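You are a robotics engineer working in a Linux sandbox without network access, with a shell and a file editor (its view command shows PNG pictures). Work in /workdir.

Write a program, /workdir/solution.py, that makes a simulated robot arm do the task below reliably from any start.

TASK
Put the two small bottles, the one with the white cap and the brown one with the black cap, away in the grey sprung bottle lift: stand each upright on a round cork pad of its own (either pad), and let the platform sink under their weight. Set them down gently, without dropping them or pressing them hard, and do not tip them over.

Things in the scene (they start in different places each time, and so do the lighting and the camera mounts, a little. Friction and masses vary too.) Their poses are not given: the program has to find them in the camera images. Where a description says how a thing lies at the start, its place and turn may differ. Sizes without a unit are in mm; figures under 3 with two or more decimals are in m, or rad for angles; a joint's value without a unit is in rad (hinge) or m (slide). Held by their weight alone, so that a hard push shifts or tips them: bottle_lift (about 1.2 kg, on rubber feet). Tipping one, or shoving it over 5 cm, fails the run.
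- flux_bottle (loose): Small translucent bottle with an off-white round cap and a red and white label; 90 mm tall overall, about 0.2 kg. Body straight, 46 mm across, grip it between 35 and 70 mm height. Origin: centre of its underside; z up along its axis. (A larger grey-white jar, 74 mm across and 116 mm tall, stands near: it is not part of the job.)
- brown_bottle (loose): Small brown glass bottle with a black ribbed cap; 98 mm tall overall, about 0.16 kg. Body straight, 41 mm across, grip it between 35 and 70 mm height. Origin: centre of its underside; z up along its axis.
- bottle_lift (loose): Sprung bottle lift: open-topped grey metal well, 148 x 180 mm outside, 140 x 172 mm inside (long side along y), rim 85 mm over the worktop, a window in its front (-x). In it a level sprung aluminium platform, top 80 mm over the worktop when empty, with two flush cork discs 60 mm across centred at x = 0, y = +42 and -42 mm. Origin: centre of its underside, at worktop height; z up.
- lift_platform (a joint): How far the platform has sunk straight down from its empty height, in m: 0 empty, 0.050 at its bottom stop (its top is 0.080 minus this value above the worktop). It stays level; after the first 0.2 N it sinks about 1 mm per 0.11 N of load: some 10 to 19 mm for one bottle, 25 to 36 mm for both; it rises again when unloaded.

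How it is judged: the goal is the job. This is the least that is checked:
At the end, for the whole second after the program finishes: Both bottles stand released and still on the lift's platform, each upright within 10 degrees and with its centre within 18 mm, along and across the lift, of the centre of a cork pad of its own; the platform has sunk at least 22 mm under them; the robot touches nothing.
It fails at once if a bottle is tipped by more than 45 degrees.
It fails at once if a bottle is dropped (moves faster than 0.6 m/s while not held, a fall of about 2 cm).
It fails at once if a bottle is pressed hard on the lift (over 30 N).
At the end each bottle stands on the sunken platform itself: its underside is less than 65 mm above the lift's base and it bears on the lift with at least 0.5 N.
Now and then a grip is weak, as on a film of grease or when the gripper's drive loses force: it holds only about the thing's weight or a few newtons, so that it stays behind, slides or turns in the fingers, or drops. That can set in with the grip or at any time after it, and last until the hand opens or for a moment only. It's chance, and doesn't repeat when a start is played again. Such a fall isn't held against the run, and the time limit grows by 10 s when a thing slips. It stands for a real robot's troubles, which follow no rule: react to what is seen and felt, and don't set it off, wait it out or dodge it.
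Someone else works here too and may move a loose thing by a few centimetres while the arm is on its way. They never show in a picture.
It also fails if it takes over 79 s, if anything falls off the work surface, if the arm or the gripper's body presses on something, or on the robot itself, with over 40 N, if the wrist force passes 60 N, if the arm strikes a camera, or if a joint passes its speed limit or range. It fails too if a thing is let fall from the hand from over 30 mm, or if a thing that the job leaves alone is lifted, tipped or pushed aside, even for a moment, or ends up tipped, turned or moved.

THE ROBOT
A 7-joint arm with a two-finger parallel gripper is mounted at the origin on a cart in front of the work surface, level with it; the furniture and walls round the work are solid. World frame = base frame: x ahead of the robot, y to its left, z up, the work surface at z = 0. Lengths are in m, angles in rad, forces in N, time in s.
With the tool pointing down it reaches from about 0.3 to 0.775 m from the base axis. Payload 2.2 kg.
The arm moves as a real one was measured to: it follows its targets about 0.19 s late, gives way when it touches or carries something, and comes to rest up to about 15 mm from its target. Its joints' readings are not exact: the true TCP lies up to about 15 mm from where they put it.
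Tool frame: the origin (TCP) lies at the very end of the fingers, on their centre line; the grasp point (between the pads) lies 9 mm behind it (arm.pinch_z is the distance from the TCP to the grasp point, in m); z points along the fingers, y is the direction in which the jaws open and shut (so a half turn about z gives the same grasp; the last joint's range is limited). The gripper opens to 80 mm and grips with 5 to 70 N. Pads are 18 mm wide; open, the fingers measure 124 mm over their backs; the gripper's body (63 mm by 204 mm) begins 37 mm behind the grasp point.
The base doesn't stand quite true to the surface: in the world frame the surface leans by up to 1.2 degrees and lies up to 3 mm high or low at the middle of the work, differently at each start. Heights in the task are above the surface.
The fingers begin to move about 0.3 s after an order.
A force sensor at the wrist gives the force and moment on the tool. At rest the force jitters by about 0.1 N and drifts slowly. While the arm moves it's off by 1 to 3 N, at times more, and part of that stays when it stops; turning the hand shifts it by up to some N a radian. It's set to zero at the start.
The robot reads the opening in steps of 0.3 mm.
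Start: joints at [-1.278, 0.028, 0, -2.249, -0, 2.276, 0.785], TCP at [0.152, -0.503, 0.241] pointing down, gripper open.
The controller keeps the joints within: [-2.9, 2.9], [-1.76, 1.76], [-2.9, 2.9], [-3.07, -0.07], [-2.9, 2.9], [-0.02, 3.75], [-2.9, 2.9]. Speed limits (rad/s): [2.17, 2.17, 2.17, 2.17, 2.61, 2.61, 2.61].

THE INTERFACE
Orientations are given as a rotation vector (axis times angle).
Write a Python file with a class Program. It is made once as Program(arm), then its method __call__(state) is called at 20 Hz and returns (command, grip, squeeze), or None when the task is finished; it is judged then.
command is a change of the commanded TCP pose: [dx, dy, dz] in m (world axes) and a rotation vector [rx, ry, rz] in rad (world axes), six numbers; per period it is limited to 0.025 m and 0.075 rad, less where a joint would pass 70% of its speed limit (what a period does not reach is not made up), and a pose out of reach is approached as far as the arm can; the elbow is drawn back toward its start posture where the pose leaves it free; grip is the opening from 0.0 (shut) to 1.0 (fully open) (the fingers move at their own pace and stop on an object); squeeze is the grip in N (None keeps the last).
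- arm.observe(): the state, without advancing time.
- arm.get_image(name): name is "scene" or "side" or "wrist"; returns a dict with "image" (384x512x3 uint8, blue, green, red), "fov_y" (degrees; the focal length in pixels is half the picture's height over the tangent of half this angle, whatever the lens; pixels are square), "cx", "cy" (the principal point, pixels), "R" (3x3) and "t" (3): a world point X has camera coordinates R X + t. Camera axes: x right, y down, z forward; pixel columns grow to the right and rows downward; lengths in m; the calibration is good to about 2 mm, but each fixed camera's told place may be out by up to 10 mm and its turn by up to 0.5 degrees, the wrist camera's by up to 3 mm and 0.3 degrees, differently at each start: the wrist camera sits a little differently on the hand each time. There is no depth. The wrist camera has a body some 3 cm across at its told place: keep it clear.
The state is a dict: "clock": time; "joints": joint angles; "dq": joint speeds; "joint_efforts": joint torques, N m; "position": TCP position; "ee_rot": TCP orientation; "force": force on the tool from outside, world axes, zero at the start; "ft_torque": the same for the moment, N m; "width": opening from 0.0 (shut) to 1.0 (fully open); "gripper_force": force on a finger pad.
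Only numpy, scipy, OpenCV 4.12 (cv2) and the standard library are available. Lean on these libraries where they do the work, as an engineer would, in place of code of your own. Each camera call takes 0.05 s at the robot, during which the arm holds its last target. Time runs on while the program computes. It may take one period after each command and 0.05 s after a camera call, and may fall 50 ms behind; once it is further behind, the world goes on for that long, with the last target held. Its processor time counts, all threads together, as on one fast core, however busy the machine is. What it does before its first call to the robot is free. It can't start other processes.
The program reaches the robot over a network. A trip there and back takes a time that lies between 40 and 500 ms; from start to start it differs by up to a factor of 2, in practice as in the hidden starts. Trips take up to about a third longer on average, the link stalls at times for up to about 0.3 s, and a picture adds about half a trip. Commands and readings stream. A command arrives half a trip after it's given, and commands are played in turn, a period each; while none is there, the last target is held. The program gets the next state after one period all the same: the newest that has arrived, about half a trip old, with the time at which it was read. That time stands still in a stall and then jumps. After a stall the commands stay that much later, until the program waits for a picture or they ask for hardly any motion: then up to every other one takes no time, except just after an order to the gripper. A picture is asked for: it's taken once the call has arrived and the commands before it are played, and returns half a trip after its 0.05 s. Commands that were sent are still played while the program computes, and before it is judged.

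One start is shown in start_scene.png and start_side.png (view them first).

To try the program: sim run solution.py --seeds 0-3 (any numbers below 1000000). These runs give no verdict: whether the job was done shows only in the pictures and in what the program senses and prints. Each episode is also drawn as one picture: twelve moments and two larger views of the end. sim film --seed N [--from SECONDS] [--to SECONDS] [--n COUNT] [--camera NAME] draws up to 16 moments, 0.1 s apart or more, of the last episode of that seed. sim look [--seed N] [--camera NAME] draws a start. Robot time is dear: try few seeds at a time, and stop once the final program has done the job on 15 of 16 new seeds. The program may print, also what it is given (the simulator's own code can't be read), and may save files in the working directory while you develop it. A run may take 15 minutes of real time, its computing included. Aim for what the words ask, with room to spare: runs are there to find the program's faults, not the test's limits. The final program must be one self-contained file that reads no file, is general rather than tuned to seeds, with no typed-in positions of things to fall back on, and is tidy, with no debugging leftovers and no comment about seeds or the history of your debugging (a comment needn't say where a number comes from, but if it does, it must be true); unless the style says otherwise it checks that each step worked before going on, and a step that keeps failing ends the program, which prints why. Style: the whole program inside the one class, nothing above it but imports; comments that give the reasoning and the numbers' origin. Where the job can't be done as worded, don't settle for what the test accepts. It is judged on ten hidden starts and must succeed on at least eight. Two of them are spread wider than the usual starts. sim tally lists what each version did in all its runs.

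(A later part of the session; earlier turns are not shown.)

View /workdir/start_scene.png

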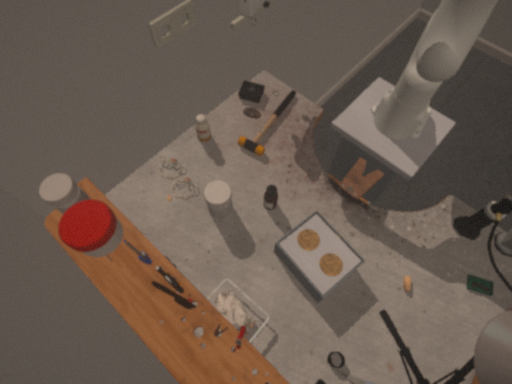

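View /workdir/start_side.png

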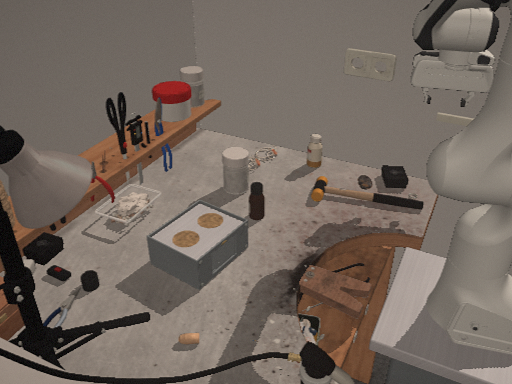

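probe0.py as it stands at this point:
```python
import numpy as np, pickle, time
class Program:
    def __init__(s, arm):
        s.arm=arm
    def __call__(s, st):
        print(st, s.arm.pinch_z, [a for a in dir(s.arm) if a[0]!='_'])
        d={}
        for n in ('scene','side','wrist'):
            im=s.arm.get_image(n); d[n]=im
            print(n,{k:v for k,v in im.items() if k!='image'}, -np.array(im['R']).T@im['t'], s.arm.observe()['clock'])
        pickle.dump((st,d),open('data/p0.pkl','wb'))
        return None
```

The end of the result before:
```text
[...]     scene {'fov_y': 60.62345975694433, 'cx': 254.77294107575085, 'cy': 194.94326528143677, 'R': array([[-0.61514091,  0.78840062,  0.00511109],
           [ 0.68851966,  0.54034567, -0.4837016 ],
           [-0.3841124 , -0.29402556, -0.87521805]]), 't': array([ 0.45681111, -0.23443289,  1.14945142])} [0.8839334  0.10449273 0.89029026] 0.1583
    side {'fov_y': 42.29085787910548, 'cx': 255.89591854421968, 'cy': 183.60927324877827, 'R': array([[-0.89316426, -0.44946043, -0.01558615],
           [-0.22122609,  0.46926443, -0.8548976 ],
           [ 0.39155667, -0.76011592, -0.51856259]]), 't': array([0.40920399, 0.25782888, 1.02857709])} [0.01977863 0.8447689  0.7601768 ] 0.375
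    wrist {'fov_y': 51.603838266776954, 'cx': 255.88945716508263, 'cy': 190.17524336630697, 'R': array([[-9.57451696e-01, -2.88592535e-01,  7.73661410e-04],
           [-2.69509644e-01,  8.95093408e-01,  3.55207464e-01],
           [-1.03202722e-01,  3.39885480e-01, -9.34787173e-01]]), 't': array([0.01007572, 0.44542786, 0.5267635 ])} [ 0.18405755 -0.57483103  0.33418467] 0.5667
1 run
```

```bash
cd /workdir; cat > util.py <<'E'
import numpy as np, cv2, pickle
def K(im):
    f=192/np.tan(np.radians(im['fov_y'])/2); return np.array([[f,0,im['cx']],[0,f,im['cy']],[0,0,1]])
def proj(im,X):
    p=(np.asarray(X)@im['R'].T+im['t'])@K(im).T; return p[...,:2]/p[...,2:]
def back(im,uv,z):
    d=im['R'].T@np.linalg.solve(K(im),[uv[0],uv[1],1]); c=-im['R'].T@im['t']; return c+d*(z-c[2])/d[2]
E
python3 -c "
from util import *
st,d=pickle.load(open('data/p0.pkl','rb'))
o=[]
for n in ('scene','side'):
  im=d[n]; I=cv2.resize(im['image'],None,fx=2,fy=2,interpolation=cv2.INTER_CUBIC)
  for x in np.arange(.1,.91,.1):
    for y in np.arange(-.7,.51,.1):
      u=(proj(im,[x,y,0])*2).astype(int); cv2.circle(I,tuple(u),2,(0,255,0),-1); 
      if round(x*10)%2==0 and round(y*10)%2==0: cv2.putText(I,f'{x:.1f},{y:.1f}',tuple(u),0,.4,(0,255,255))
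  o.append(I)
cv2.imwrite('a.png',np.vstack(o))
"
```

View /workdir/a.png

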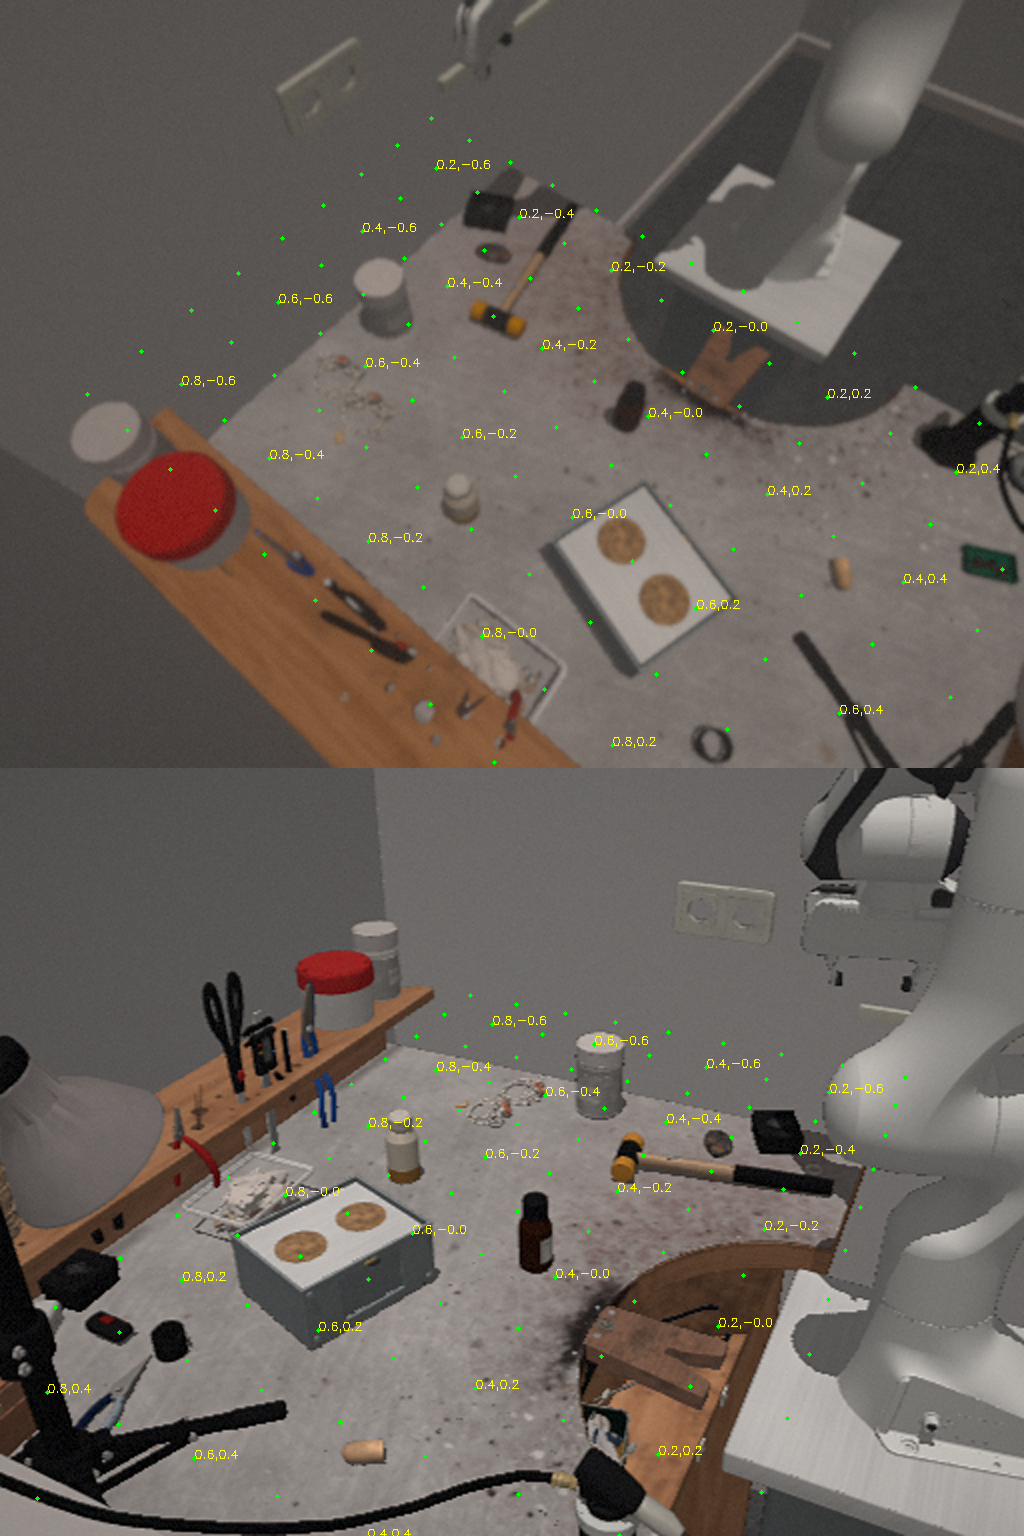

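```bash
cd /workdir; cat > probe1.py <<'E'
import numpy as np, pickle, time, os
from scipy.spatial.transform import Rotation as Rot
def ori(yaw,tilt=0): return Rot.from_euler('z',yaw)*Rot.from_euler('y',-tilt)*Rot.from_euler('x',np.pi)
class Program:
    def __init__(s, arm):
        s.arm=arm; s.g=s.run(); s.log=[]; s.ims=[]; s.grip=1.
    def __call__(s, st):
        s.st=st
        if not s.log: s.p=st['position'].copy(); s.r=Rot.from_rotvec(st['ee_rot'])
        s.log.append((st,s.p.copy(),s.r.as_rotvec()))
        c=next(s.g,None)
        if c is None:
            n=len([f for f in os.listdir('data') if f.startswith('s')])
            pickle.dump((s.log,s.ims),open(f'data/s{n}.pkl','wb')); return None
        return c,s.grip,None
    def move(s,p,r,T):
        p0,r0=s.p.copy(),s.r; w=(r*r0.inv()).as_rotvec(); n=int(T*20)
        for i in range(1,n+1):
            u=i/n; u=u*u*(3-2*u)
            q=p0+(p-p0)*u; rr=Rot.from_rotvec(w*u)*r0
            c=np.r_[q-s.p,(rr*s.r.inv()).as_rotvec()]; s.p,s.r=q,rr
            yield c
    def wait(s,T):
        for i in range(int(T*20)): yield np.zeros(6)
    def snap(s,n):
        t=s.arm.observe()['clock']; im=s.arm.get_image(n); st=s.arm.observe(); s.ims.append((n,im,st)); print(n,round(t,2),round(st['clock'],2),(st['position']-s.p).round(4),st['force'].round(1))
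    def run(s):
        s.snap('scene'); s.snap('side')
        yield from s.move(np.array([.47,-.22,.38]),ori(0,.36),2.2)
        yield from s.wait(.5); s.snap('wrist')
        yield from s.wait(.5); s.snap('wrist')
        yield from s.move(np.array([.47,.08,.33]),ori(0,.36),1.5)
        yield from s.wait(.5); s.snap('wrist')
        yield from s.move(np.array([.50,-.2,.22]),ori(0,0),1.6)
        yield from s.wait(1); s.snap('wrist')
E
sim run probe1.py --seeds 0-2; python3 -c "
from util import *
o=[]
for i in range(3):
  log,ims=pickle.load(open(f'data/s{i}.pkl','rb')); o.append(np.hstack([ims[k][1]['image'] for k in (3,4,5)]))
cv2.imwrite('a.png',np.vstack(o))"
```

View /workdir/a.png

```text
seed 0: ran (10.34 s)
  peaks (forces smoothed over 0.04 s; joint_speed as a share of its limit): {'wrist_N': 1.14, 'joint_speed': 0.26}
  printed:
    scene 0.0 0.16 [ 0. -0. -0.] [-0.1  0.1 -0.1]
    side 0.16 0.38 [-0. -0.  0.] [-0.  -0.1  0.2]
    wrist 3.08 3.28 [-0.005   0.0017 -0.0007] [-1.3 -0.7 -0.5]
    wrist 3.79 3.98 [-0.0041  0.0028 -0.0002] [-1.5 -0.7 -0.4]
    wrist 5.99 6.19 [ 0.0003 -0.0015  0.003 ] [-1.4 -0.6 -0.8]
    wrist 8.78 9.0 [ 0.0016  0.0026 -0.0013] [-1.6 -0.7  0. ]
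seed 1: ran (10.24 s)
  peaks (forces smoothed over 0.04 s; joint_speed as a share of its limit): {'wrist_N': 1.11, 'joint_speed': 0.26}
  printed:
    scene 0.0 0.13 [-0. -0.  0.] [-0.   0.1 -0. ]
    side 0.13 0.32 [-0. -0. -0.] [-0.   0.   0.1]
    wrist 3.02 3.21 [-0.005   0.0017 -0.0007] [ 0.3  1.2 -0.1]
    wrist 3.71 3.91 [-0.0041  0.0028 -0.0002] [-0.2  1.4  0.4]
    wrist 5.91 6.11 [ 0.0004 -0.0015  0.003 ] [-0.2  1.2  0.4]
    wrist 8.71 8.9 [ 0.0016  0.0026 -0.0013] [0.3 1.3 0.4]
seed 2: ran (10.13 s)
  peaks (forces smoothed over 0.04 s; joint_speed as a share of its limit): {'wrist_N': 1.14, 'joint_speed': 0.26}
  printed:
    scene 0.0 0.12 [-0. -0.  0.] [-0.1  0.1  0.2]
    side 0.12 0.29 [-0. -0. -0.] [0.1 0.1 0.1]
    wrist 2.98 3.16 [-0.005   0.0017 -0.0007] [0.  0.2 0.1]
    wrist 3.66 3.85 [-0.0041  0.0028 -0.0001] [-0.1  0.2  0.5]
    wrist 5.84 6.03 [ 0.0003 -0.0015  0.003 ] [-0.1  0.3  0.3]
    wrist 8.61 8.8 [ 0.0015  0.0026 -0.0013] [-0.1  0.1 -0.1]
seed 0 drawn, picture: /workdir/pics/film_4_0.png
seed 1 drawn, picture: /workdir/pics/film_4_1.png
seed 2 drawn, picture: /workdir/pics/film_4_2.png
3 run
```

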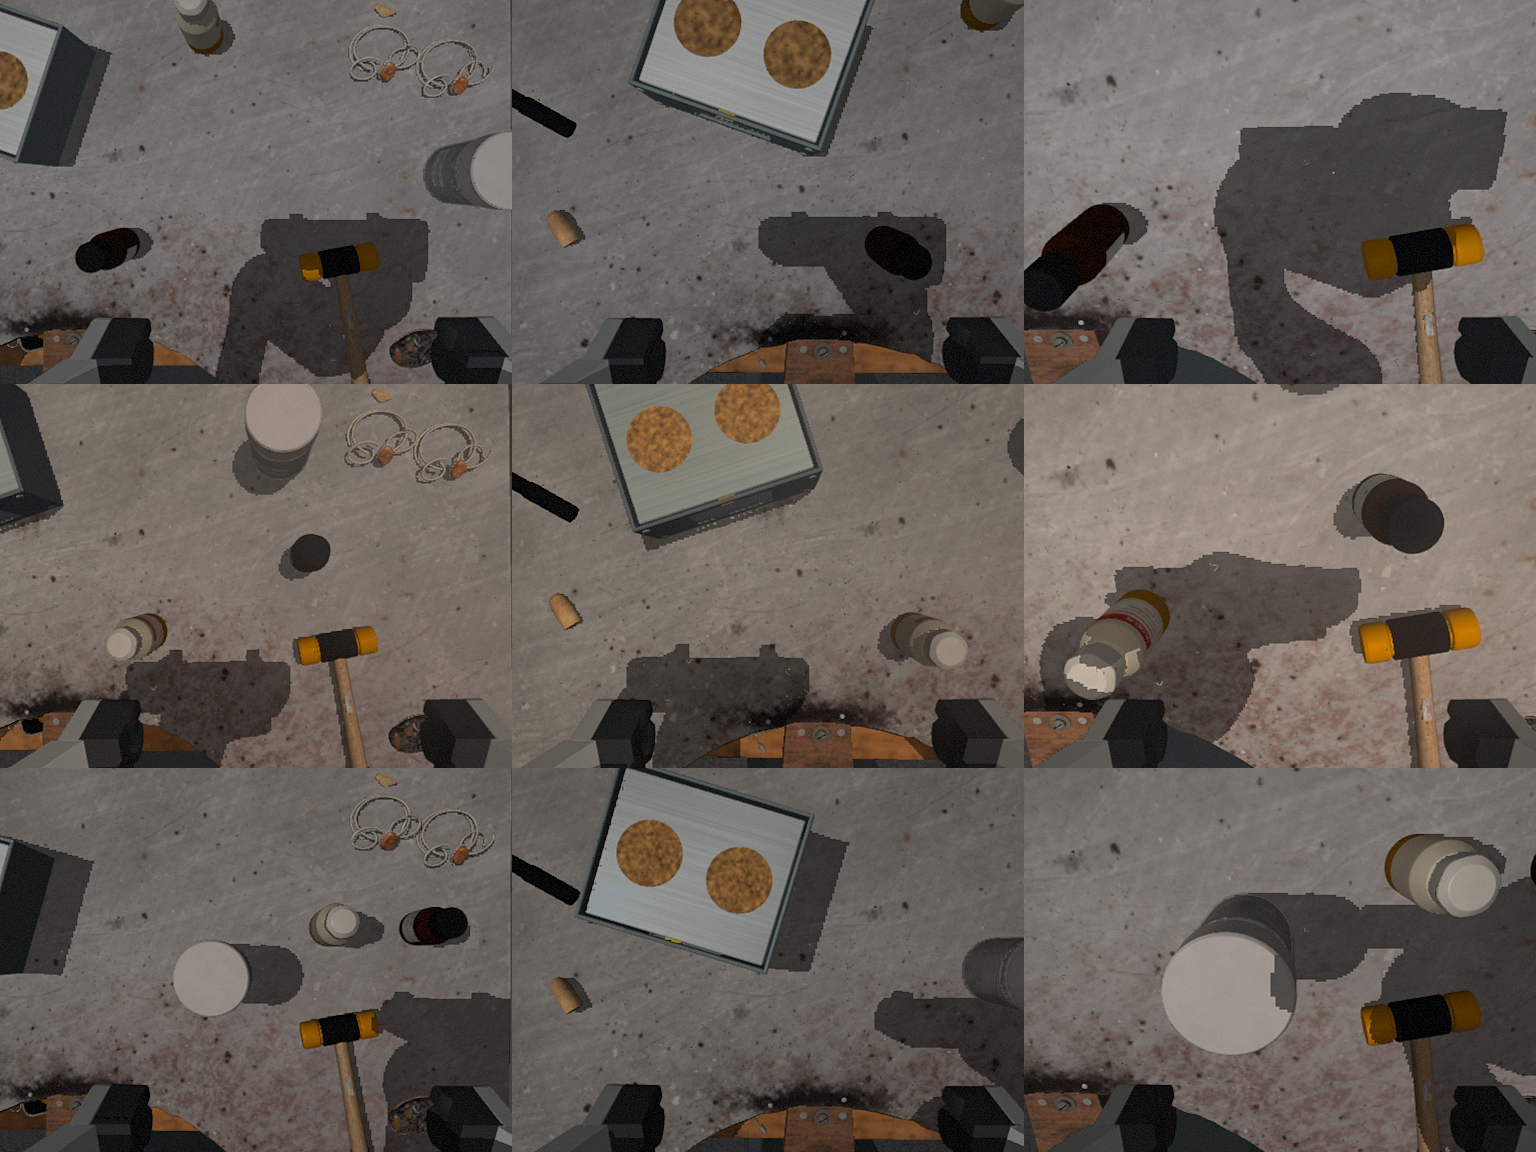

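```bash
cd /workdir; python3 -c "
from util import *
D=[pickle.load(open(f'data/s{i}.pkl','rb'))[1] for i in range(3)]
def crop(i,k,u,v,h=64):
  I=cv2.copyMakeBorder(D[i][k][1]['image'],h,h,h,h,0)[v:v+2*h,u:u+2*h]
  I=(255*(I/255.)**.6).astype(np.uint8)
  return cv2.resize(I,(384,384),interpolation=cv2.INTER_CUBIC)
a=[crop(0,5,55,255),crop(1,5,375,130),crop(1,5,90,260),crop(2,5,420,105),crop(0,1,200,188,24),crop(0,1,268,232,24),crop(1,1,274,220,24),crop(1,1,272,178,24),crop(2,3,385,158,96),crop(0,3,200,30,40),crop(1,3,135,250,40),crop(0,0,230,248,24)]
cv2.imwrite('a.png',np.vstack([np.hstack(a[i:i+4]) for i in (0,4,8)]))
log,ims=pickle.load(open('data/s0.pkl','rb'))
from scipy.spatial.transform import Rotation as Rot
np.set_printoptions(precision=4,suppress=True,linewidth=150)
for st,p,r in log[::4]: print(round(st['clock'],2),p,st['position']-p,(Rot.from_rotvec(st['ee_rot'])*Rot.from_rotvec(r).inv()).as_rotvec(),st['force'].round(1))
for i in range(3):
 for n,im,st in D[i][2:]:
  R=Rot.from_rotvec(st['ee_rot']).as_matrix(); print(R.T@(-im['R'].T@im['t']-st['position']),Rot.from_matrix(im['R']@R).as_rotvec(),im['fov_y'],im['cx'])
"
```

View /workdir/a.png

```text
0.0 [ 0.1517 -0.503   0.242 ] [0. 0. 0.] [ 0. -0.  0.] [0. 0. 0.]
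0.58 [ 0.1591 -0.4964  0.2452] [-0.0074 -0.0066 -0.0032] [ 0.0053  0.0072 -0.0294] [-0.   0.  -0.2]
0.77 [ 0.1794 -0.4783  0.254 ] [-0.0257 -0.0241 -0.012 ] [ 0.0199  0.0268 -0.1048] [-1.  -0.2  0.1]
0.97 [ 0.2098 -0.4513  0.2672] [-0.0413 -0.0442 -0.0219] [ 0.0357  0.0546 -0.1711] [-1.1 -0.7 -0.6]
1.18 [ 0.2473 -0.418   0.2835] [-0.0492 -0.0557 -0.0269] [ 0.05    0.0723 -0.2145] [-0.2 -0.6 -0.3]
1.38 [ 0.2892 -0.3807  0.3016] [-0.054  -0.0615 -0.0285] [ 0.0581  0.0818 -0.2443] [-0.1  0.9 -0.2]
1.57 [ 0.3325 -0.3423  0.3204] [-0.0576 -0.0643 -0.0294] [ 0.0602  0.0873 -0.2646] [-1.1  0.3 -0.2]
1.78 [ 0.3743 -0.305   0.3385] [-0.0549 -0.0597 -0.0272] [ 0.0551  0.085  -0.2546] [-2.2  0.4 -0.5]
1.98 [ 0.4119 -0.2717  0.3548] [-0.0525 -0.0547 -0.0252] [ 0.0486  0.0809 -0.2419] [-0.8 -0.7 -0. ]
2.18 [ 0.4423 -0.2447  0.368 ] [-0.0454 -0.0419 -0.0228] [ 0.0354  0.0693 -0.1996] [-1.8  0.2 -0.6]
2.38 [ 0.4626 -0.2266  0.3768] [-0.0361 -0.0298 -0.0179] [ 0.0232  0.0565 -0.1518] [-1.5 -0.5 -0.5]
2.58 [ 0.47 -0.22  0.38] [-0.0205 -0.0119 -0.0072] [ 0.0056  0.0356 -0.0769] [-1.  -0.1 -0.1]
2.77 [ 0.47 -0.22  0.38] [-0.0083  0.0009 -0.0004] [-0.007   0.0223 -0.0235] [-0.8 -0.  -0.8]
2.98 [ 0.47 -0.22  0.38] [-0.0051  0.0027 -0.0001] [-0.0062  0.0185 -0.0099] [-1.2 -0.6 -0.3]
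3.38 [ 0.47 -0.22  0.38] [-0.0048  0.002  -0.0006] [ 0.0012  0.0141 -0.0078] [-1.3 -0.7 -0.7]
3.58 [ 0.47 -0.22  0.38] [-0.0046  0.0023 -0.0005] [ 0.0021  0.0133 -0.0069] [-1.5 -0.6 -0.6]
3.79 [ 0.47 -0.22  0.38] [-0.0044  0.0025 -0.0003] [ 0.005   0.0109 -0.0061] [-1.4 -0.7 -0.5]
4.18 [ 0.47   -0.2054  0.3776] [-0.0039 -0.0116  0.0023] [ 0.0094  0.0078 -0.0045] [-1.5 -0.7 -0.7]
4.38 [ 0.47   -0.1674  0.3712] [-0.0019 -0.0452  0.0085] [0.0098 0.0077 0.0046] [-2.2 -1.2 -0.5]
4.59 [ 0.47   -0.1144  0.3624] [ 0.0057 -0.073   0.0113] [0.0168 0.0103 0.0145] [-0.9 -1.8 -0.9]
4.79 [ 0.47   -0.055   0.3525] [ 0.011  -0.0844  0.0119] [0.0215 0.0145 0.02  ] [-1.5 -1.3 -0.9]
4.99 [0.47   0.0022 0.343 ] [ 0.0113 -0.0829  0.013 ] [0.0222 0.0166 0.0219] [-0.4 -0.9 -0.2]
5.18 [0.47   0.0488 0.3352] [ 0.009  -0.0707  0.0119] [0.0193 0.0179 0.0223] [-1.5 -1.5 -1. ]
5.39 [0.47   0.0762 0.3306] [ 0.0057 -0.0431  0.0076] [0.015  0.0185 0.0208] [-1.4  0.5 -1.2]
5.59 [0.47 0.08 0.33] [ 0.002  -0.0119  0.0036] [0.0097 0.0171 0.0174] [-2.2  0.5 -0.3]
5.79 [0.47 0.08 0.33] [0.     0.0006 0.0028] [0.0047 0.0146 0.0139] [-1.2 -0.5 -0.2]
5.99 [0.47 0.08 0.33] [ 0.     -0.0003  0.003 ] [0.0014 0.0138 0.0104] [-1.2 -0.3 -0.6]
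6.39 [0.4713 0.068  0.3253] [-0.0009  0.011   0.0073] [ 0.0026 -0.0006  0.0096] [-1.3 -0.6 -0.5]
6.58 [0.4747 0.0363 0.3128] [-0.0041  0.0383  0.0186] [ 0.0018 -0.038   0.0071] [-1.7  0.  -0.2]
6.79 [ 0.4795 -0.0086  0.2952] [-0.0069  0.0593  0.0282] [ 0.0035 -0.076  -0.0106] [-1.5 -0.2 -0.2]
6.98 [ 0.485 -0.06   0.275] [-0.0104  0.0736  0.032 ] [ 0.0056 -0.1051 -0.0143] [-1.4 -0.3 -0. ]
7.19 [ 0.4905 -0.1114  0.2548] [-0.0132  0.0773  0.0314] [ 0.0044 -0.1193 -0.0146] [-1.6 -0.   0.3]
7.39 [ 0.4953 -0.1562  0.2372] [-0.0136  0.0711  0.0301] [ 0.0029 -0.1141 -0.0157] [-1.7 -0.3  1. ]
7.59 [ 0.4987 -0.188   0.2247] [-0.0117  0.0548  0.024 ] [ 0.0019 -0.0938 -0.0165] [-1.4 -0.9 -0.5]
7.79 [ 0.5  -0.2   0.22] [-0.0075  0.0288  0.0124] [ 0.0015 -0.0591 -0.0166] [-1.3 -0.7 -0.2]
7.99 [ 0.5  -0.2   0.22] [-0.0024  0.0068  0.0014] [ 0.0018 -0.0293 -0.0163] [-1.9 -1.8 -0.4]
8.18 [ 0.5  -0.2   0.22] [ 0.0008  0.0026 -0.002 ] [ 0.0018 -0.0216 -0.0151] [-1.3 -0.7 -0.2]
8.38 [ 0.5  -0.2   0.22] [ 0.0014  0.0023 -0.0014] [ 0.0013 -0.0211 -0.0144] [-1.6 -0.4  0.2]
8.59 [ 0.5  -0.2   0.22] [ 0.0014  0.0023 -0.0013] [ 0.001  -0.021  -0.0141] [-1.6 -0.6  0.1]
8.78 [ 0.5  -0.2   0.22] [ 0.0014  0.0023 -0.0013] [ 0.0009 -0.0209 -0.0138] [-1.4 -0.5 -0. ]
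[ 0.0782 -0.0103 -0.092 ] [ 0.2892  0.2852 -1.5521] 51.603838266776954 255.88945716508263
[ 0.0782 -0.0103 -0.092 ] [ 0.2888  0.2854 -1.5521] 51.603838266776954 255.88945716508263
[ 0.0782 -0.0106 -0.0922] [ 0.2867  0.2855 -1.5517] 51.603838266776954 255.88945716508263
[ 0.0782 -0.0101 -0.0921] [ 0.2868  0.2858 -1.5524] 51.603838266776954 255.88945716508263
[ 0.0782 -0.0103 -0.092 ] [ 0.2892  0.2853 -1.5521] 51.603838266776954 255.88945716508263
[ 0.0782 -0.0103 -0.092 ] [ 0.2888  0.2853 -1.5521] 51.603838266776954 255.88945716508263
[ 0.0782 -0.0106 -0.0922] [ 0.2867  0.2854 -1.5517] 51.603838266776954 255.88945716508263
[ 0.0782 -0.0101 -0.0921] [ 0.2868  0.2858 -1.5524] 51.603838266776954 255.88945716508263
[ 0.0782 -0.0103 -0.092 ] [ 0.289   0.2853 -1.5521] 51.603838266776954 255.88945716508263
[ 0.0782 -0.0103 -0.092 ] [ 0.289   0.2853 -1.5522] 51.603838266776954 255.88945716508263
[ 0.0782 -0.0106 -0.0922] [ 0.2867  0.2855 -1.5517] 51.603838266776954 255.88945716508263
[ 0.0782 -0.0101 -0.0921] [ 0.2868  0.2858 -1.5524] 51.603838266776954 255.88945716508263
```

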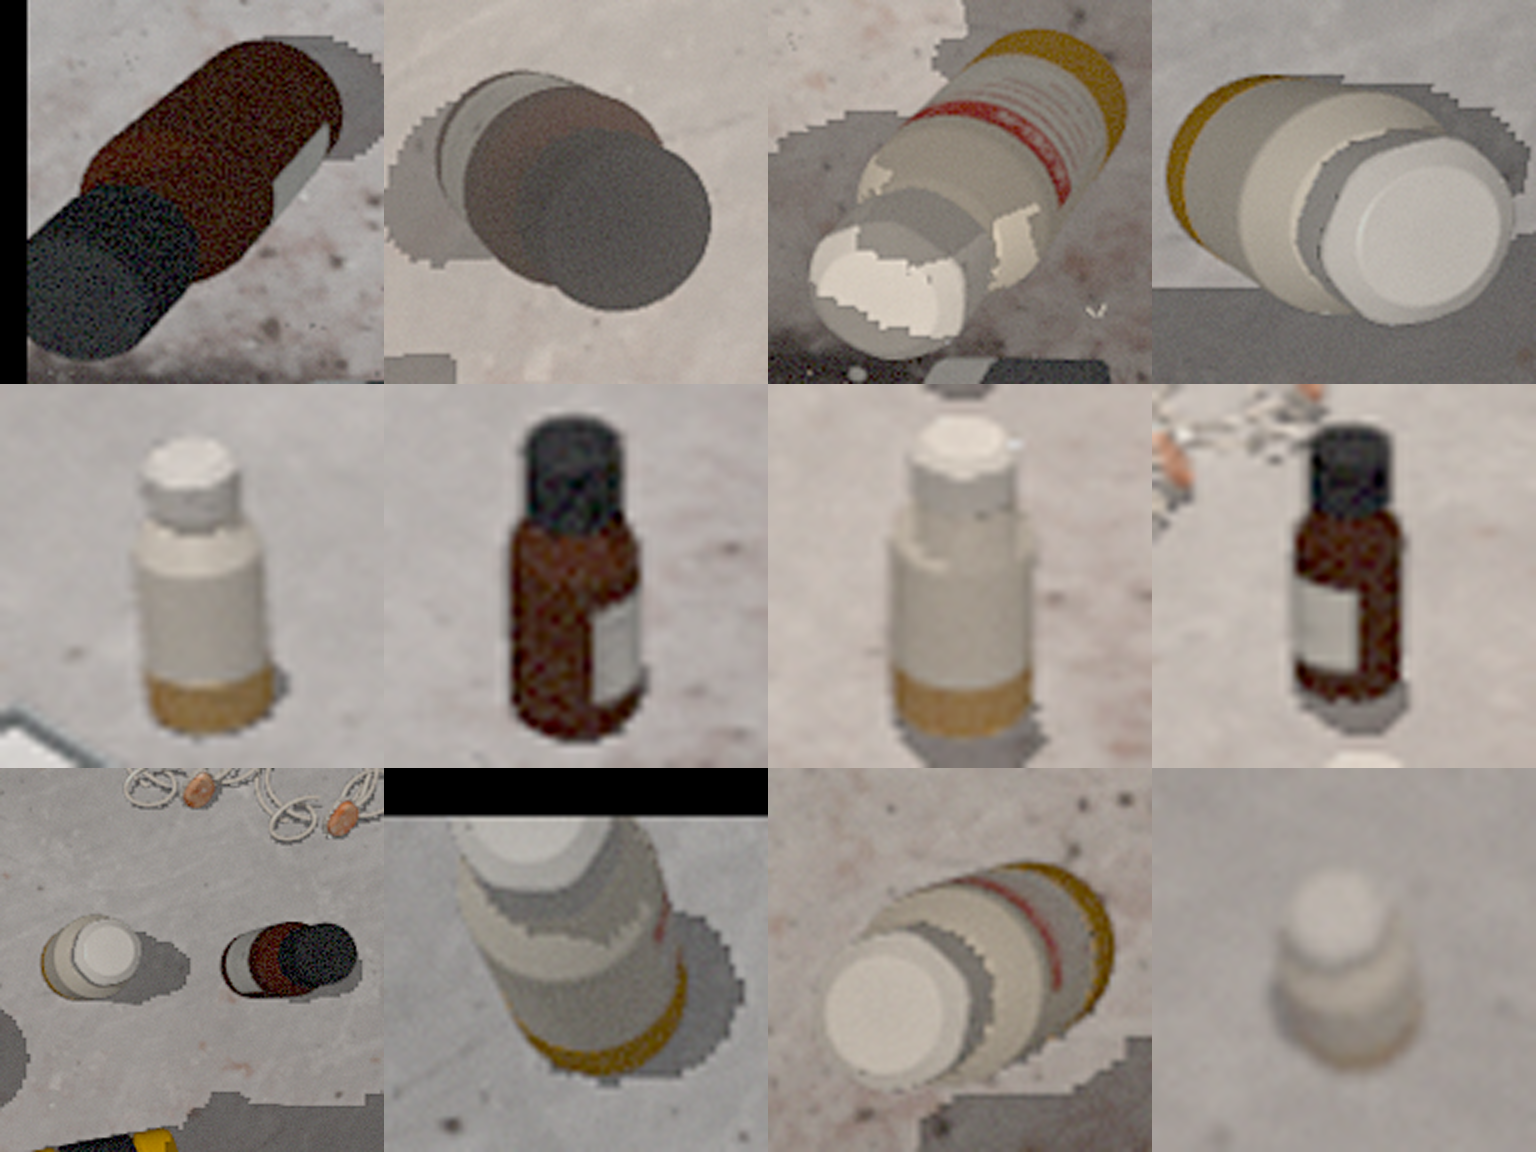

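```bash
cd /workdir; cat > vis.py <<'E'
import numpy as np, cv2
from types import SimpleNamespace as NS
from scipy.optimize import least_squares
from scipy.spatial.transform import Rotation as Rot
SH={
 'brown':dict(drums=[(.0205,0,.068),(.015,.076,.097)],rings=[(.0205,0,1),(.0205,.068,-1),(.015,.076,1),(.015,.097,-1)]),
 'flux':dict(drums=[(.023,0,.062),(.016,.074,.087)],rings=[(.023,0,1),(.023,.016,1),(.023,.062,0),(.016,.074,1),(.016,.087,0)]),
 'jar':dict(drums=[(.036,0,.1),(.037,.1,.116)],rings=[(.036,0,1),(.037,.116,0)]),
}
def view(im):
    f=192/np.tan(np.radians(im['fov_y'])/2); K=np.array([[f,0,im['cx']],[0,f,im['cy']],[0,0,1]])
    L=np.log(cv2.GaussianBlur(im['image'].astype(np.float32),(0,0),.9)+20)
    M=np.array([[1/3,1/3,1/3],[-.8,0,.8],[.4,-.8,.4]],np.float32)
    L=cv2.transform(L,M)
    gx=cv2.Sobel(L,-1,1,0,scale=1/8); gy=cv2.Sobel(L,-1,0,1,scale=1/8)
    xx,yy,xy=(gx*gx).sum(2),(gy*gy).sum(2),(gx*gy).sum(2)
    J=np.dstack([xx,yy,xy]); fld=np.dstack([xx-yy,2*xy])/(xx+yy+.02**2)[...,None]
    return NS(img=im['image'],P=K@np.c_[im['R'],im['t']],eye=-im['R'].T@im['t'],J=J,field=fld.astype(np.float32))
def project(v,X):
    h=X@v.P[:,:3].T+v.P[:,3]; return h[...,:2]/h[...,2:]
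def outline(sh,eye,step=.003):
    d=np.hypot(eye[0],eye[1]); az=np.arctan2(eye[1],eye[0]); P=[];T=[];G=[]
    for k,(r,z,side) in enumerate(sh['rings']):
        a=np.arange(0,2*np.pi,step/r)
        if side: a=a[side*(d*np.cos(a-az)-r)>0]
        P.append(np.c_[r*np.cos(a),r*np.sin(a),np.full(len(a),z)]); T.append(np.c_[-np.sin(a),np.cos(a),0*a]); G+= [k]*len(a)
    for k,(r,z0,z1) in enumerate(sh['drums']):
        if d>r:
            n=int((z1-z0)*d/np.linalg.norm(eye)/step); z=z0+(z1-z0)*(np.arange(n)+.5)/max(n,1)
            for a in az+np.array([-1,1])*np.arccos(r/d):
                P.append(np.c_[np.full(n,r*np.cos(a)),np.full(n,r*np.sin(a)),z]); T.append(np.tile([0,0,1.],(n,1))); G+=[10+k]*n
    P=np.vstack(P);T=np.vstack(T);G=np.array(G)
    r,z0,z1=sh['drums'][-1]; hid=np.zeros(len(P),bool)
    for z in np.linspace(z0,z1,4):
        q=P[:,:2]+(eye[:2]-P[:,:2])*((z-P[:,2])/(eye[2]-P[:,2]))[:,None]
        hid|=(P[:,2]<z0-1e-4)&(np.hypot(*q.T)<r+.0005)
    return P[~hid],T[~hid],G[~hid]
def normals(v,P,T):
    u=project(v,P); t=project(v,P+1e-4*T)-u; t/=np.linalg.norm(t,axis=1,keepdims=True); return u,np.c_[-t[:,1],t[:,0]]
def sample(I,uv):
    return cv2.remap(I,uv.astype(np.float32),None,cv2.INTER_LINEAR)
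def scores(v,P,T,off):
    u,n=normals(v,P,T); w=np.c_[n[:,0]**2-n[:,1]**2,2*n[:,0]*n[:,1]].astype(np.float32)
    h=(P@v.P[:,:3].T+v.P[:,3]).astype(np.float32); o=(off@v.P[:,:3].T).astype(np.float32)
    z=h[:,2]+o[:,2:]; f=cv2.remap(v.field,(h[:,0]+o[:,:1])/z,(h[:,1]+o[:,1:2])/z,cv2.INTER_LINEAR)
    return f.reshape(len(off),-1)@w.ravel()/len(P)
def grid(*ax): return np.stack(np.meshgrid(*ax,indexing='ij'),-1).reshape(-1,len(ax))
def edges(v,P,T,reach):
    u,n=normals(v,P,T); s=np.arange(-reach,reach+.01,.25)
    J=cv2.remap(v.J,(u[:,None]+s[:,None]*n[:,None]).astype(np.float32),None,cv2.INTER_CUBIC)
    e=J[...,0]*n[:,:1]**2+J[...,1]*n[:,1:]**2+2*J[...,2]*n[:,:1]*n[:,1:]
    k=e.argmax(1); i=np.arange(len(u)); pk=e[i,k]
    ok=(k>0)&(k<len(s)-1)&(pk>.012**2)&(pk>.75*(J[i,k,0]+J[i,k,1]))
    return u+s[k,None]*n,n,ok,s[k]
def fit(v,sh,p,span=.02):
    P,T,G=outline(sh,v.eye-p); a=np.arange(-span,span+1e-6,.0015); off=grid(a,a,np.arange(-.012,.013,.006))
    s=scores(v,P+p,T,off); p=p+off[s.argmax()]
    for reach in (3,2,2):
        P,T,G=outline(sh,v.eye-p,.002); q,n,ok,_=edges(v,P+p,T,reach)
        p=least_squares(lambda x:((project(v,P[ok]+x)-q[ok])*n[ok]).sum(1),p,loss='cauchy',f_scale=.5,x_scale=.001).x
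    return p,scores(v,P+p,T,np.zeros((1,3)))[0]
def draw(v,P,h=64,S=384):
    u=project(v,P); c=u.mean(0).round().astype(int)
    I=cv2.copyMakeBorder(v.img,400,400,400,400,0)[c[1]+400-h:c[1]+400+h,c[0]+400-h:c[0]+400+h]
    I=cv2.resize((255*(I/255.)**.6).astype(np.uint8),(S,S),interpolation=cv2.INTER_CUBIC)
    for x in (u-c+h+.5)*S/2/h-.5: cv2.circle(I,tuple(x.round().astype(int)),1,(0,255,0),-1)
    return I
E
cat > t1.py <<'E'
from vis import *; import pickle,util
np.set_printoptions(precision=4,suppress=True,linewidth=150)
D=[pickle.load(open(f'data/s{i}.pkl','rb'))[1] for i in range(3)]
C=[(0,5,'brown',18,288),(1,5,'brown',388,140),(1,5,'flux',66,292),(2,5,'flux',443,116),(2,5,'jar',204,225),(0,3,'brown',90,258),(1,3,'flux',121,260),(2,3,'flux',341,153),(2,3,'brown',450,155),(1,4,'flux',437,267),(0,4,'brown',404,262),(1,3,'jar',283,30)]
o=[]
for i,k,n,u,w in C:
    im=D[i][k][1]; v=view(im); H=dict(brown=.098,flux=.09,jar=.116)[n]; p=util.back(im,(u,w),H)-[0,0,H]
    p,s=fit(v,SH[n],p,.008); P,T,G=outline(SH[n],v.eye-p); print(i,k,n,p,s)
    o.append(draw(v,P+p,(90 if n=='jar' else 64) if k==5 else 64 if n=='jar' else 40))
cv2.imwrite('a.png',np.vstack([np.hstack(o[i:i+4]) for i in (0,4,8)]))
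E
python3 t1.py
```

View /workdir/a.png

```text
0 5 brown [ 0.4351 -0.0349 -0.0003] 0.7046887
1 5 brown [ 0.529  -0.2608  0.0047] 0.65943694
1 5 flux [ 0.4314 -0.066   0.001 ] 0.5705493
2 5 flux [ 0.5418 -0.2891  0.0097] 0.80949134
2 5 jar [ 0.4847 -0.1588 -0.0025] 0.8629711
0 3 brown [ 0.4344 -0.0364 -0.0064] 0.8423204
1 3 flux [ 0.4323 -0.0735  0.0145] 0.77622586
2 3 flux [ 0.5377 -0.2922  0.0096] 0.8099033
2 3 brown [ 0.537  -0.4055 -0.0101] 0.8963148
1 4 flux [ 0.4416 -0.0684  0.0114] 0.75107443
0 4 brown [ 0.4446 -0.0398  0.001 ] 0.79509914
1 3 jar [ 0.6584 -0.2333 -0.0121] 0.6485121
```

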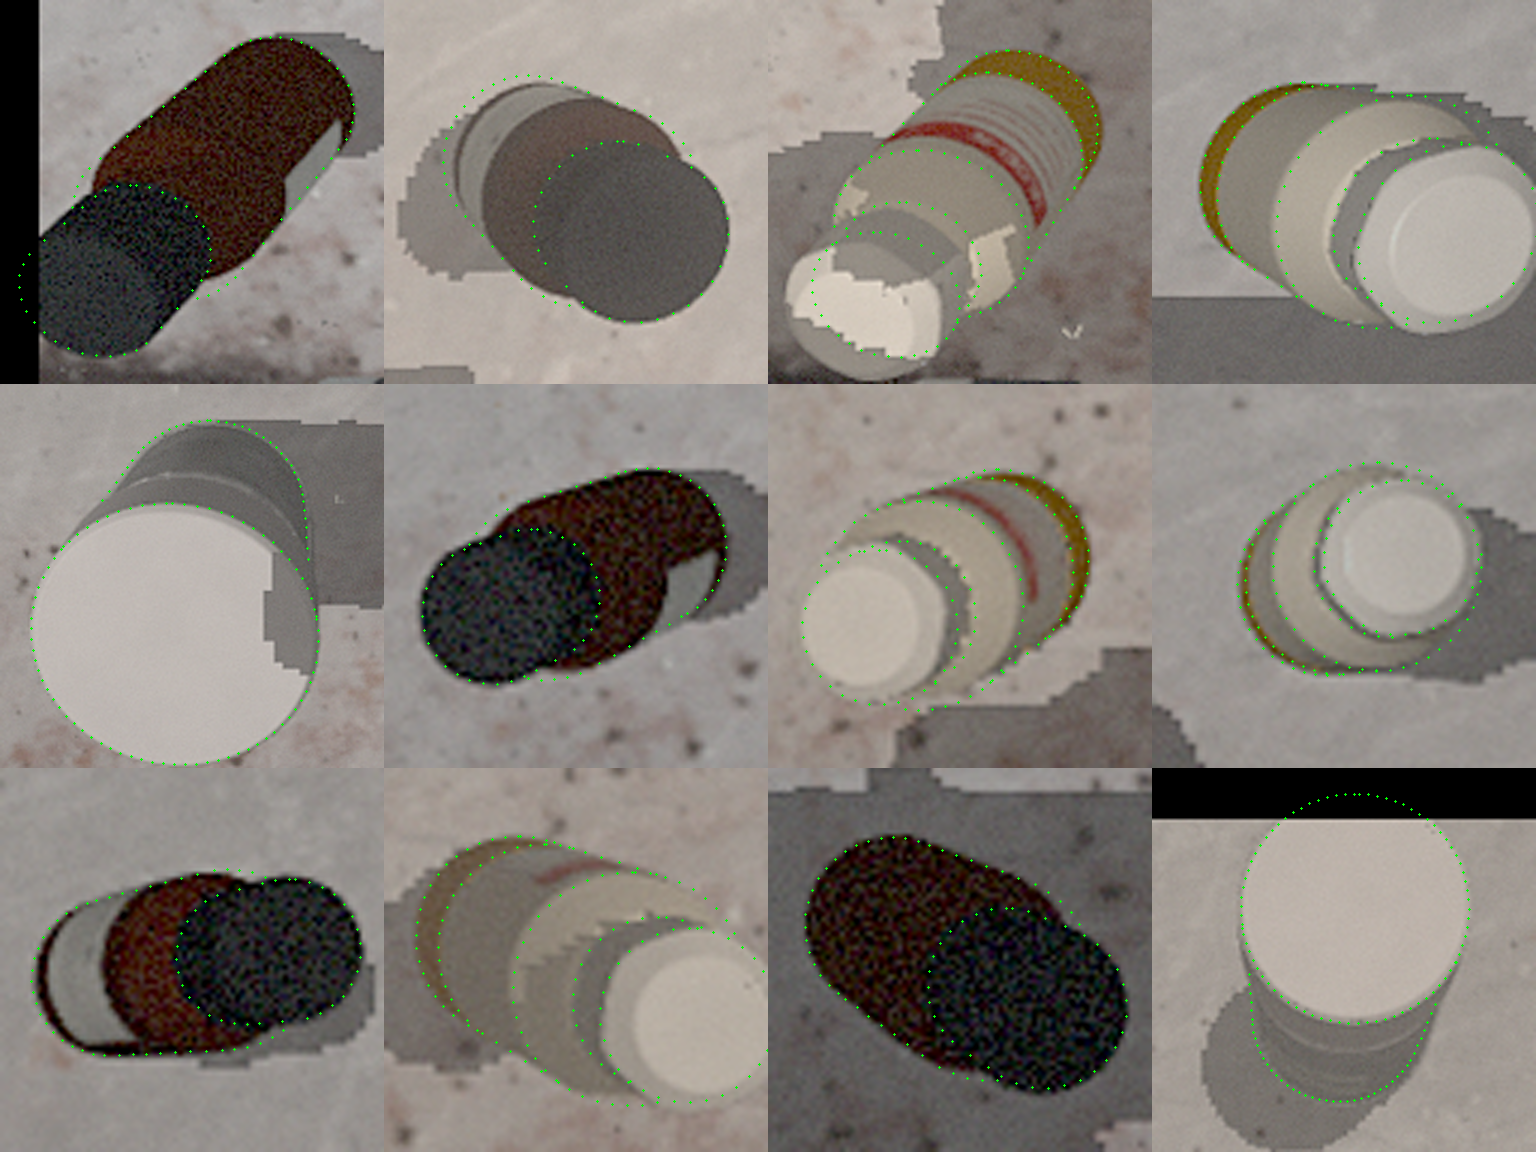

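```bash
cd /workdir; python3 - <<'E'
s=open('vis.py').read()
a=s.index("    L=np.log("); b=s.index("    xx,yy,xy=")
s=s[:a]+'''    M=np.array([[1/3,1/3,1/3],[-.8,0,.8],[.4,-.8,.4]],np.float32)
    L=cv2.transform(cv2.GaussianBlur(im['image'].astype(np.float32),(0,0),.9),M)
    k=1/(cv2.GaussianBlur(L[...,0],(0,0),6)+30)[...,None]
    gx=cv2.Sobel(L,-1,1,0,scale=1/8)*k; gy=cv2.Sobel(L,-1,0,1,scale=1/8)*k
'''+s[b:]
s=s.replace("+.02**2","+.015**2")
s+='''
SH['pad']=dict(drums=[(.03,.08,.08)],rings=[(.03,.08,0)])
def smap(v,sh,x0,y0,nx,ny,step=.003,tile=30):
    out=np.zeros((nx*tile,ny*tile),np.float32); a=(np.arange(tile)-(tile-1)/2)*step; off=grid(a,a,[0.])
    for i in range(nx):
        for j in range(ny):
            c=np.array([x0+(i*tile+(tile-1)/2)*step,y0+(j*tile+(tile-1)/2)*step,0])
            P,T,G=outline(sh,v.eye-c,.005); out[i*tile:(i+1)*tile,j*tile:(j+1)*tile]=scores(v,P+c,T,off).reshape(tile,tile)
    return out
'''
open('vis.py','w').write(s)
E
cat > t2.py <<'E'
from vis import *; import pickle,util,time
cv2.setNumThreads(1)
rows=[]
for i in range(3):
    D=pickle.load(open(f'data/s{i}.pkl','rb'))[1]; V=[view(D[k][1]) for k in (0,1,3)]; r=[]
    for n in ('brown','flux','jar','pad'):
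        t=time.process_time(); M=[smap(v,SH[n],.3,-.54,5,10) for v in V]
        S=sum(cv2.dilate(m,np.ones((9,9))) for m in M)/3; print(i,n,round(time.process_time()-t,2),end=' ')
        r.append(np.vstack([np.hstack(M[:2]),np.hstack([M[2],S])])[:, :]); S=cv2.GaussianBlur(S,(0,0),2)
        for _ in range(4):
            a,b=np.unravel_index(S.argmax(),S.shape); print(f'({.3+a*.003:.3f},{-.54+b*.003:.3f}) {S[a,b]:.2f}',end='; '); cv2.circle(S,(int(b),int(a)),14,0,-1)
        print()
    rows.append(np.vstack(r))
cv2.imwrite('a.png',np.clip(np.hstack(rows)*280,0,255))
E
python3 t2.py
```

```text
0 brown 0.24 (0.435,-0.030) 0.75; (0.690,-0.132) 0.48; (0.417,0.009) 0.32; (0.453,-0.069) 0.30; 
0 flux 0.34 (0.432,-0.027) 0.54; (0.690,-0.132) 0.52; (0.516,-0.405) 0.24; (0.666,-0.096) 0.24; 
0 jar 0.34 (0.519,-0.441) 0.53; (0.513,-0.399) 0.41; (0.420,-0.042) 0.25; (0.399,-0.318) 0.23; 
0 pad 0.17 (0.615,0.072) 0.75; (0.642,0.159) 0.64; (0.519,-0.459) 0.54; (0.519,-0.405) 0.40; 
1 brown 0.23 (0.528,-0.258) 0.76; (0.435,-0.066) 0.62; (0.300,0.027) 0.29; (0.417,-0.027) 0.29; 
1 flux 0.32 (0.432,-0.063) 0.61; (0.528,-0.258) 0.55; (0.636,0.117) 0.25; (0.642,-0.237) 0.24; 
1 jar 0.33 (0.657,-0.225) 0.64; (0.426,-0.057) 0.31; (0.312,0.045) 0.28; (0.507,-0.261) 0.25; 
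1 pad 0.16 (0.624,0.195) 0.63; (0.651,0.114) 0.63; (0.654,-0.231) 0.43; (0.378,-0.330) 0.43; 
2 brown 0.23 (0.543,-0.369) 0.56; (0.543,-0.285) 0.41; (0.531,-0.411) 0.38; (0.747,0.288) 0.30; 
2 flux 0.31 (0.543,-0.372) 0.44; (0.540,-0.282) 0.40; (0.534,-0.414) 0.29; (0.747,0.285) 0.26; 
2 jar 0.28 (0.489,-0.141) 0.56; (0.327,-0.363) 0.28; (0.303,0.057) 0.27; (0.570,0.234) 0.24; 
2 pad 0.15 (0.576,0.135) 0.64; (0.600,0.213) 0.63; (0.483,-0.141) 0.39; (0.528,-0.183) 0.36; 
[ WARN:0@4.264] global loadsave.cpp:1063 imwrite_ Unsupported depth image for selected encoder is fallbacked to CV_8U.
```

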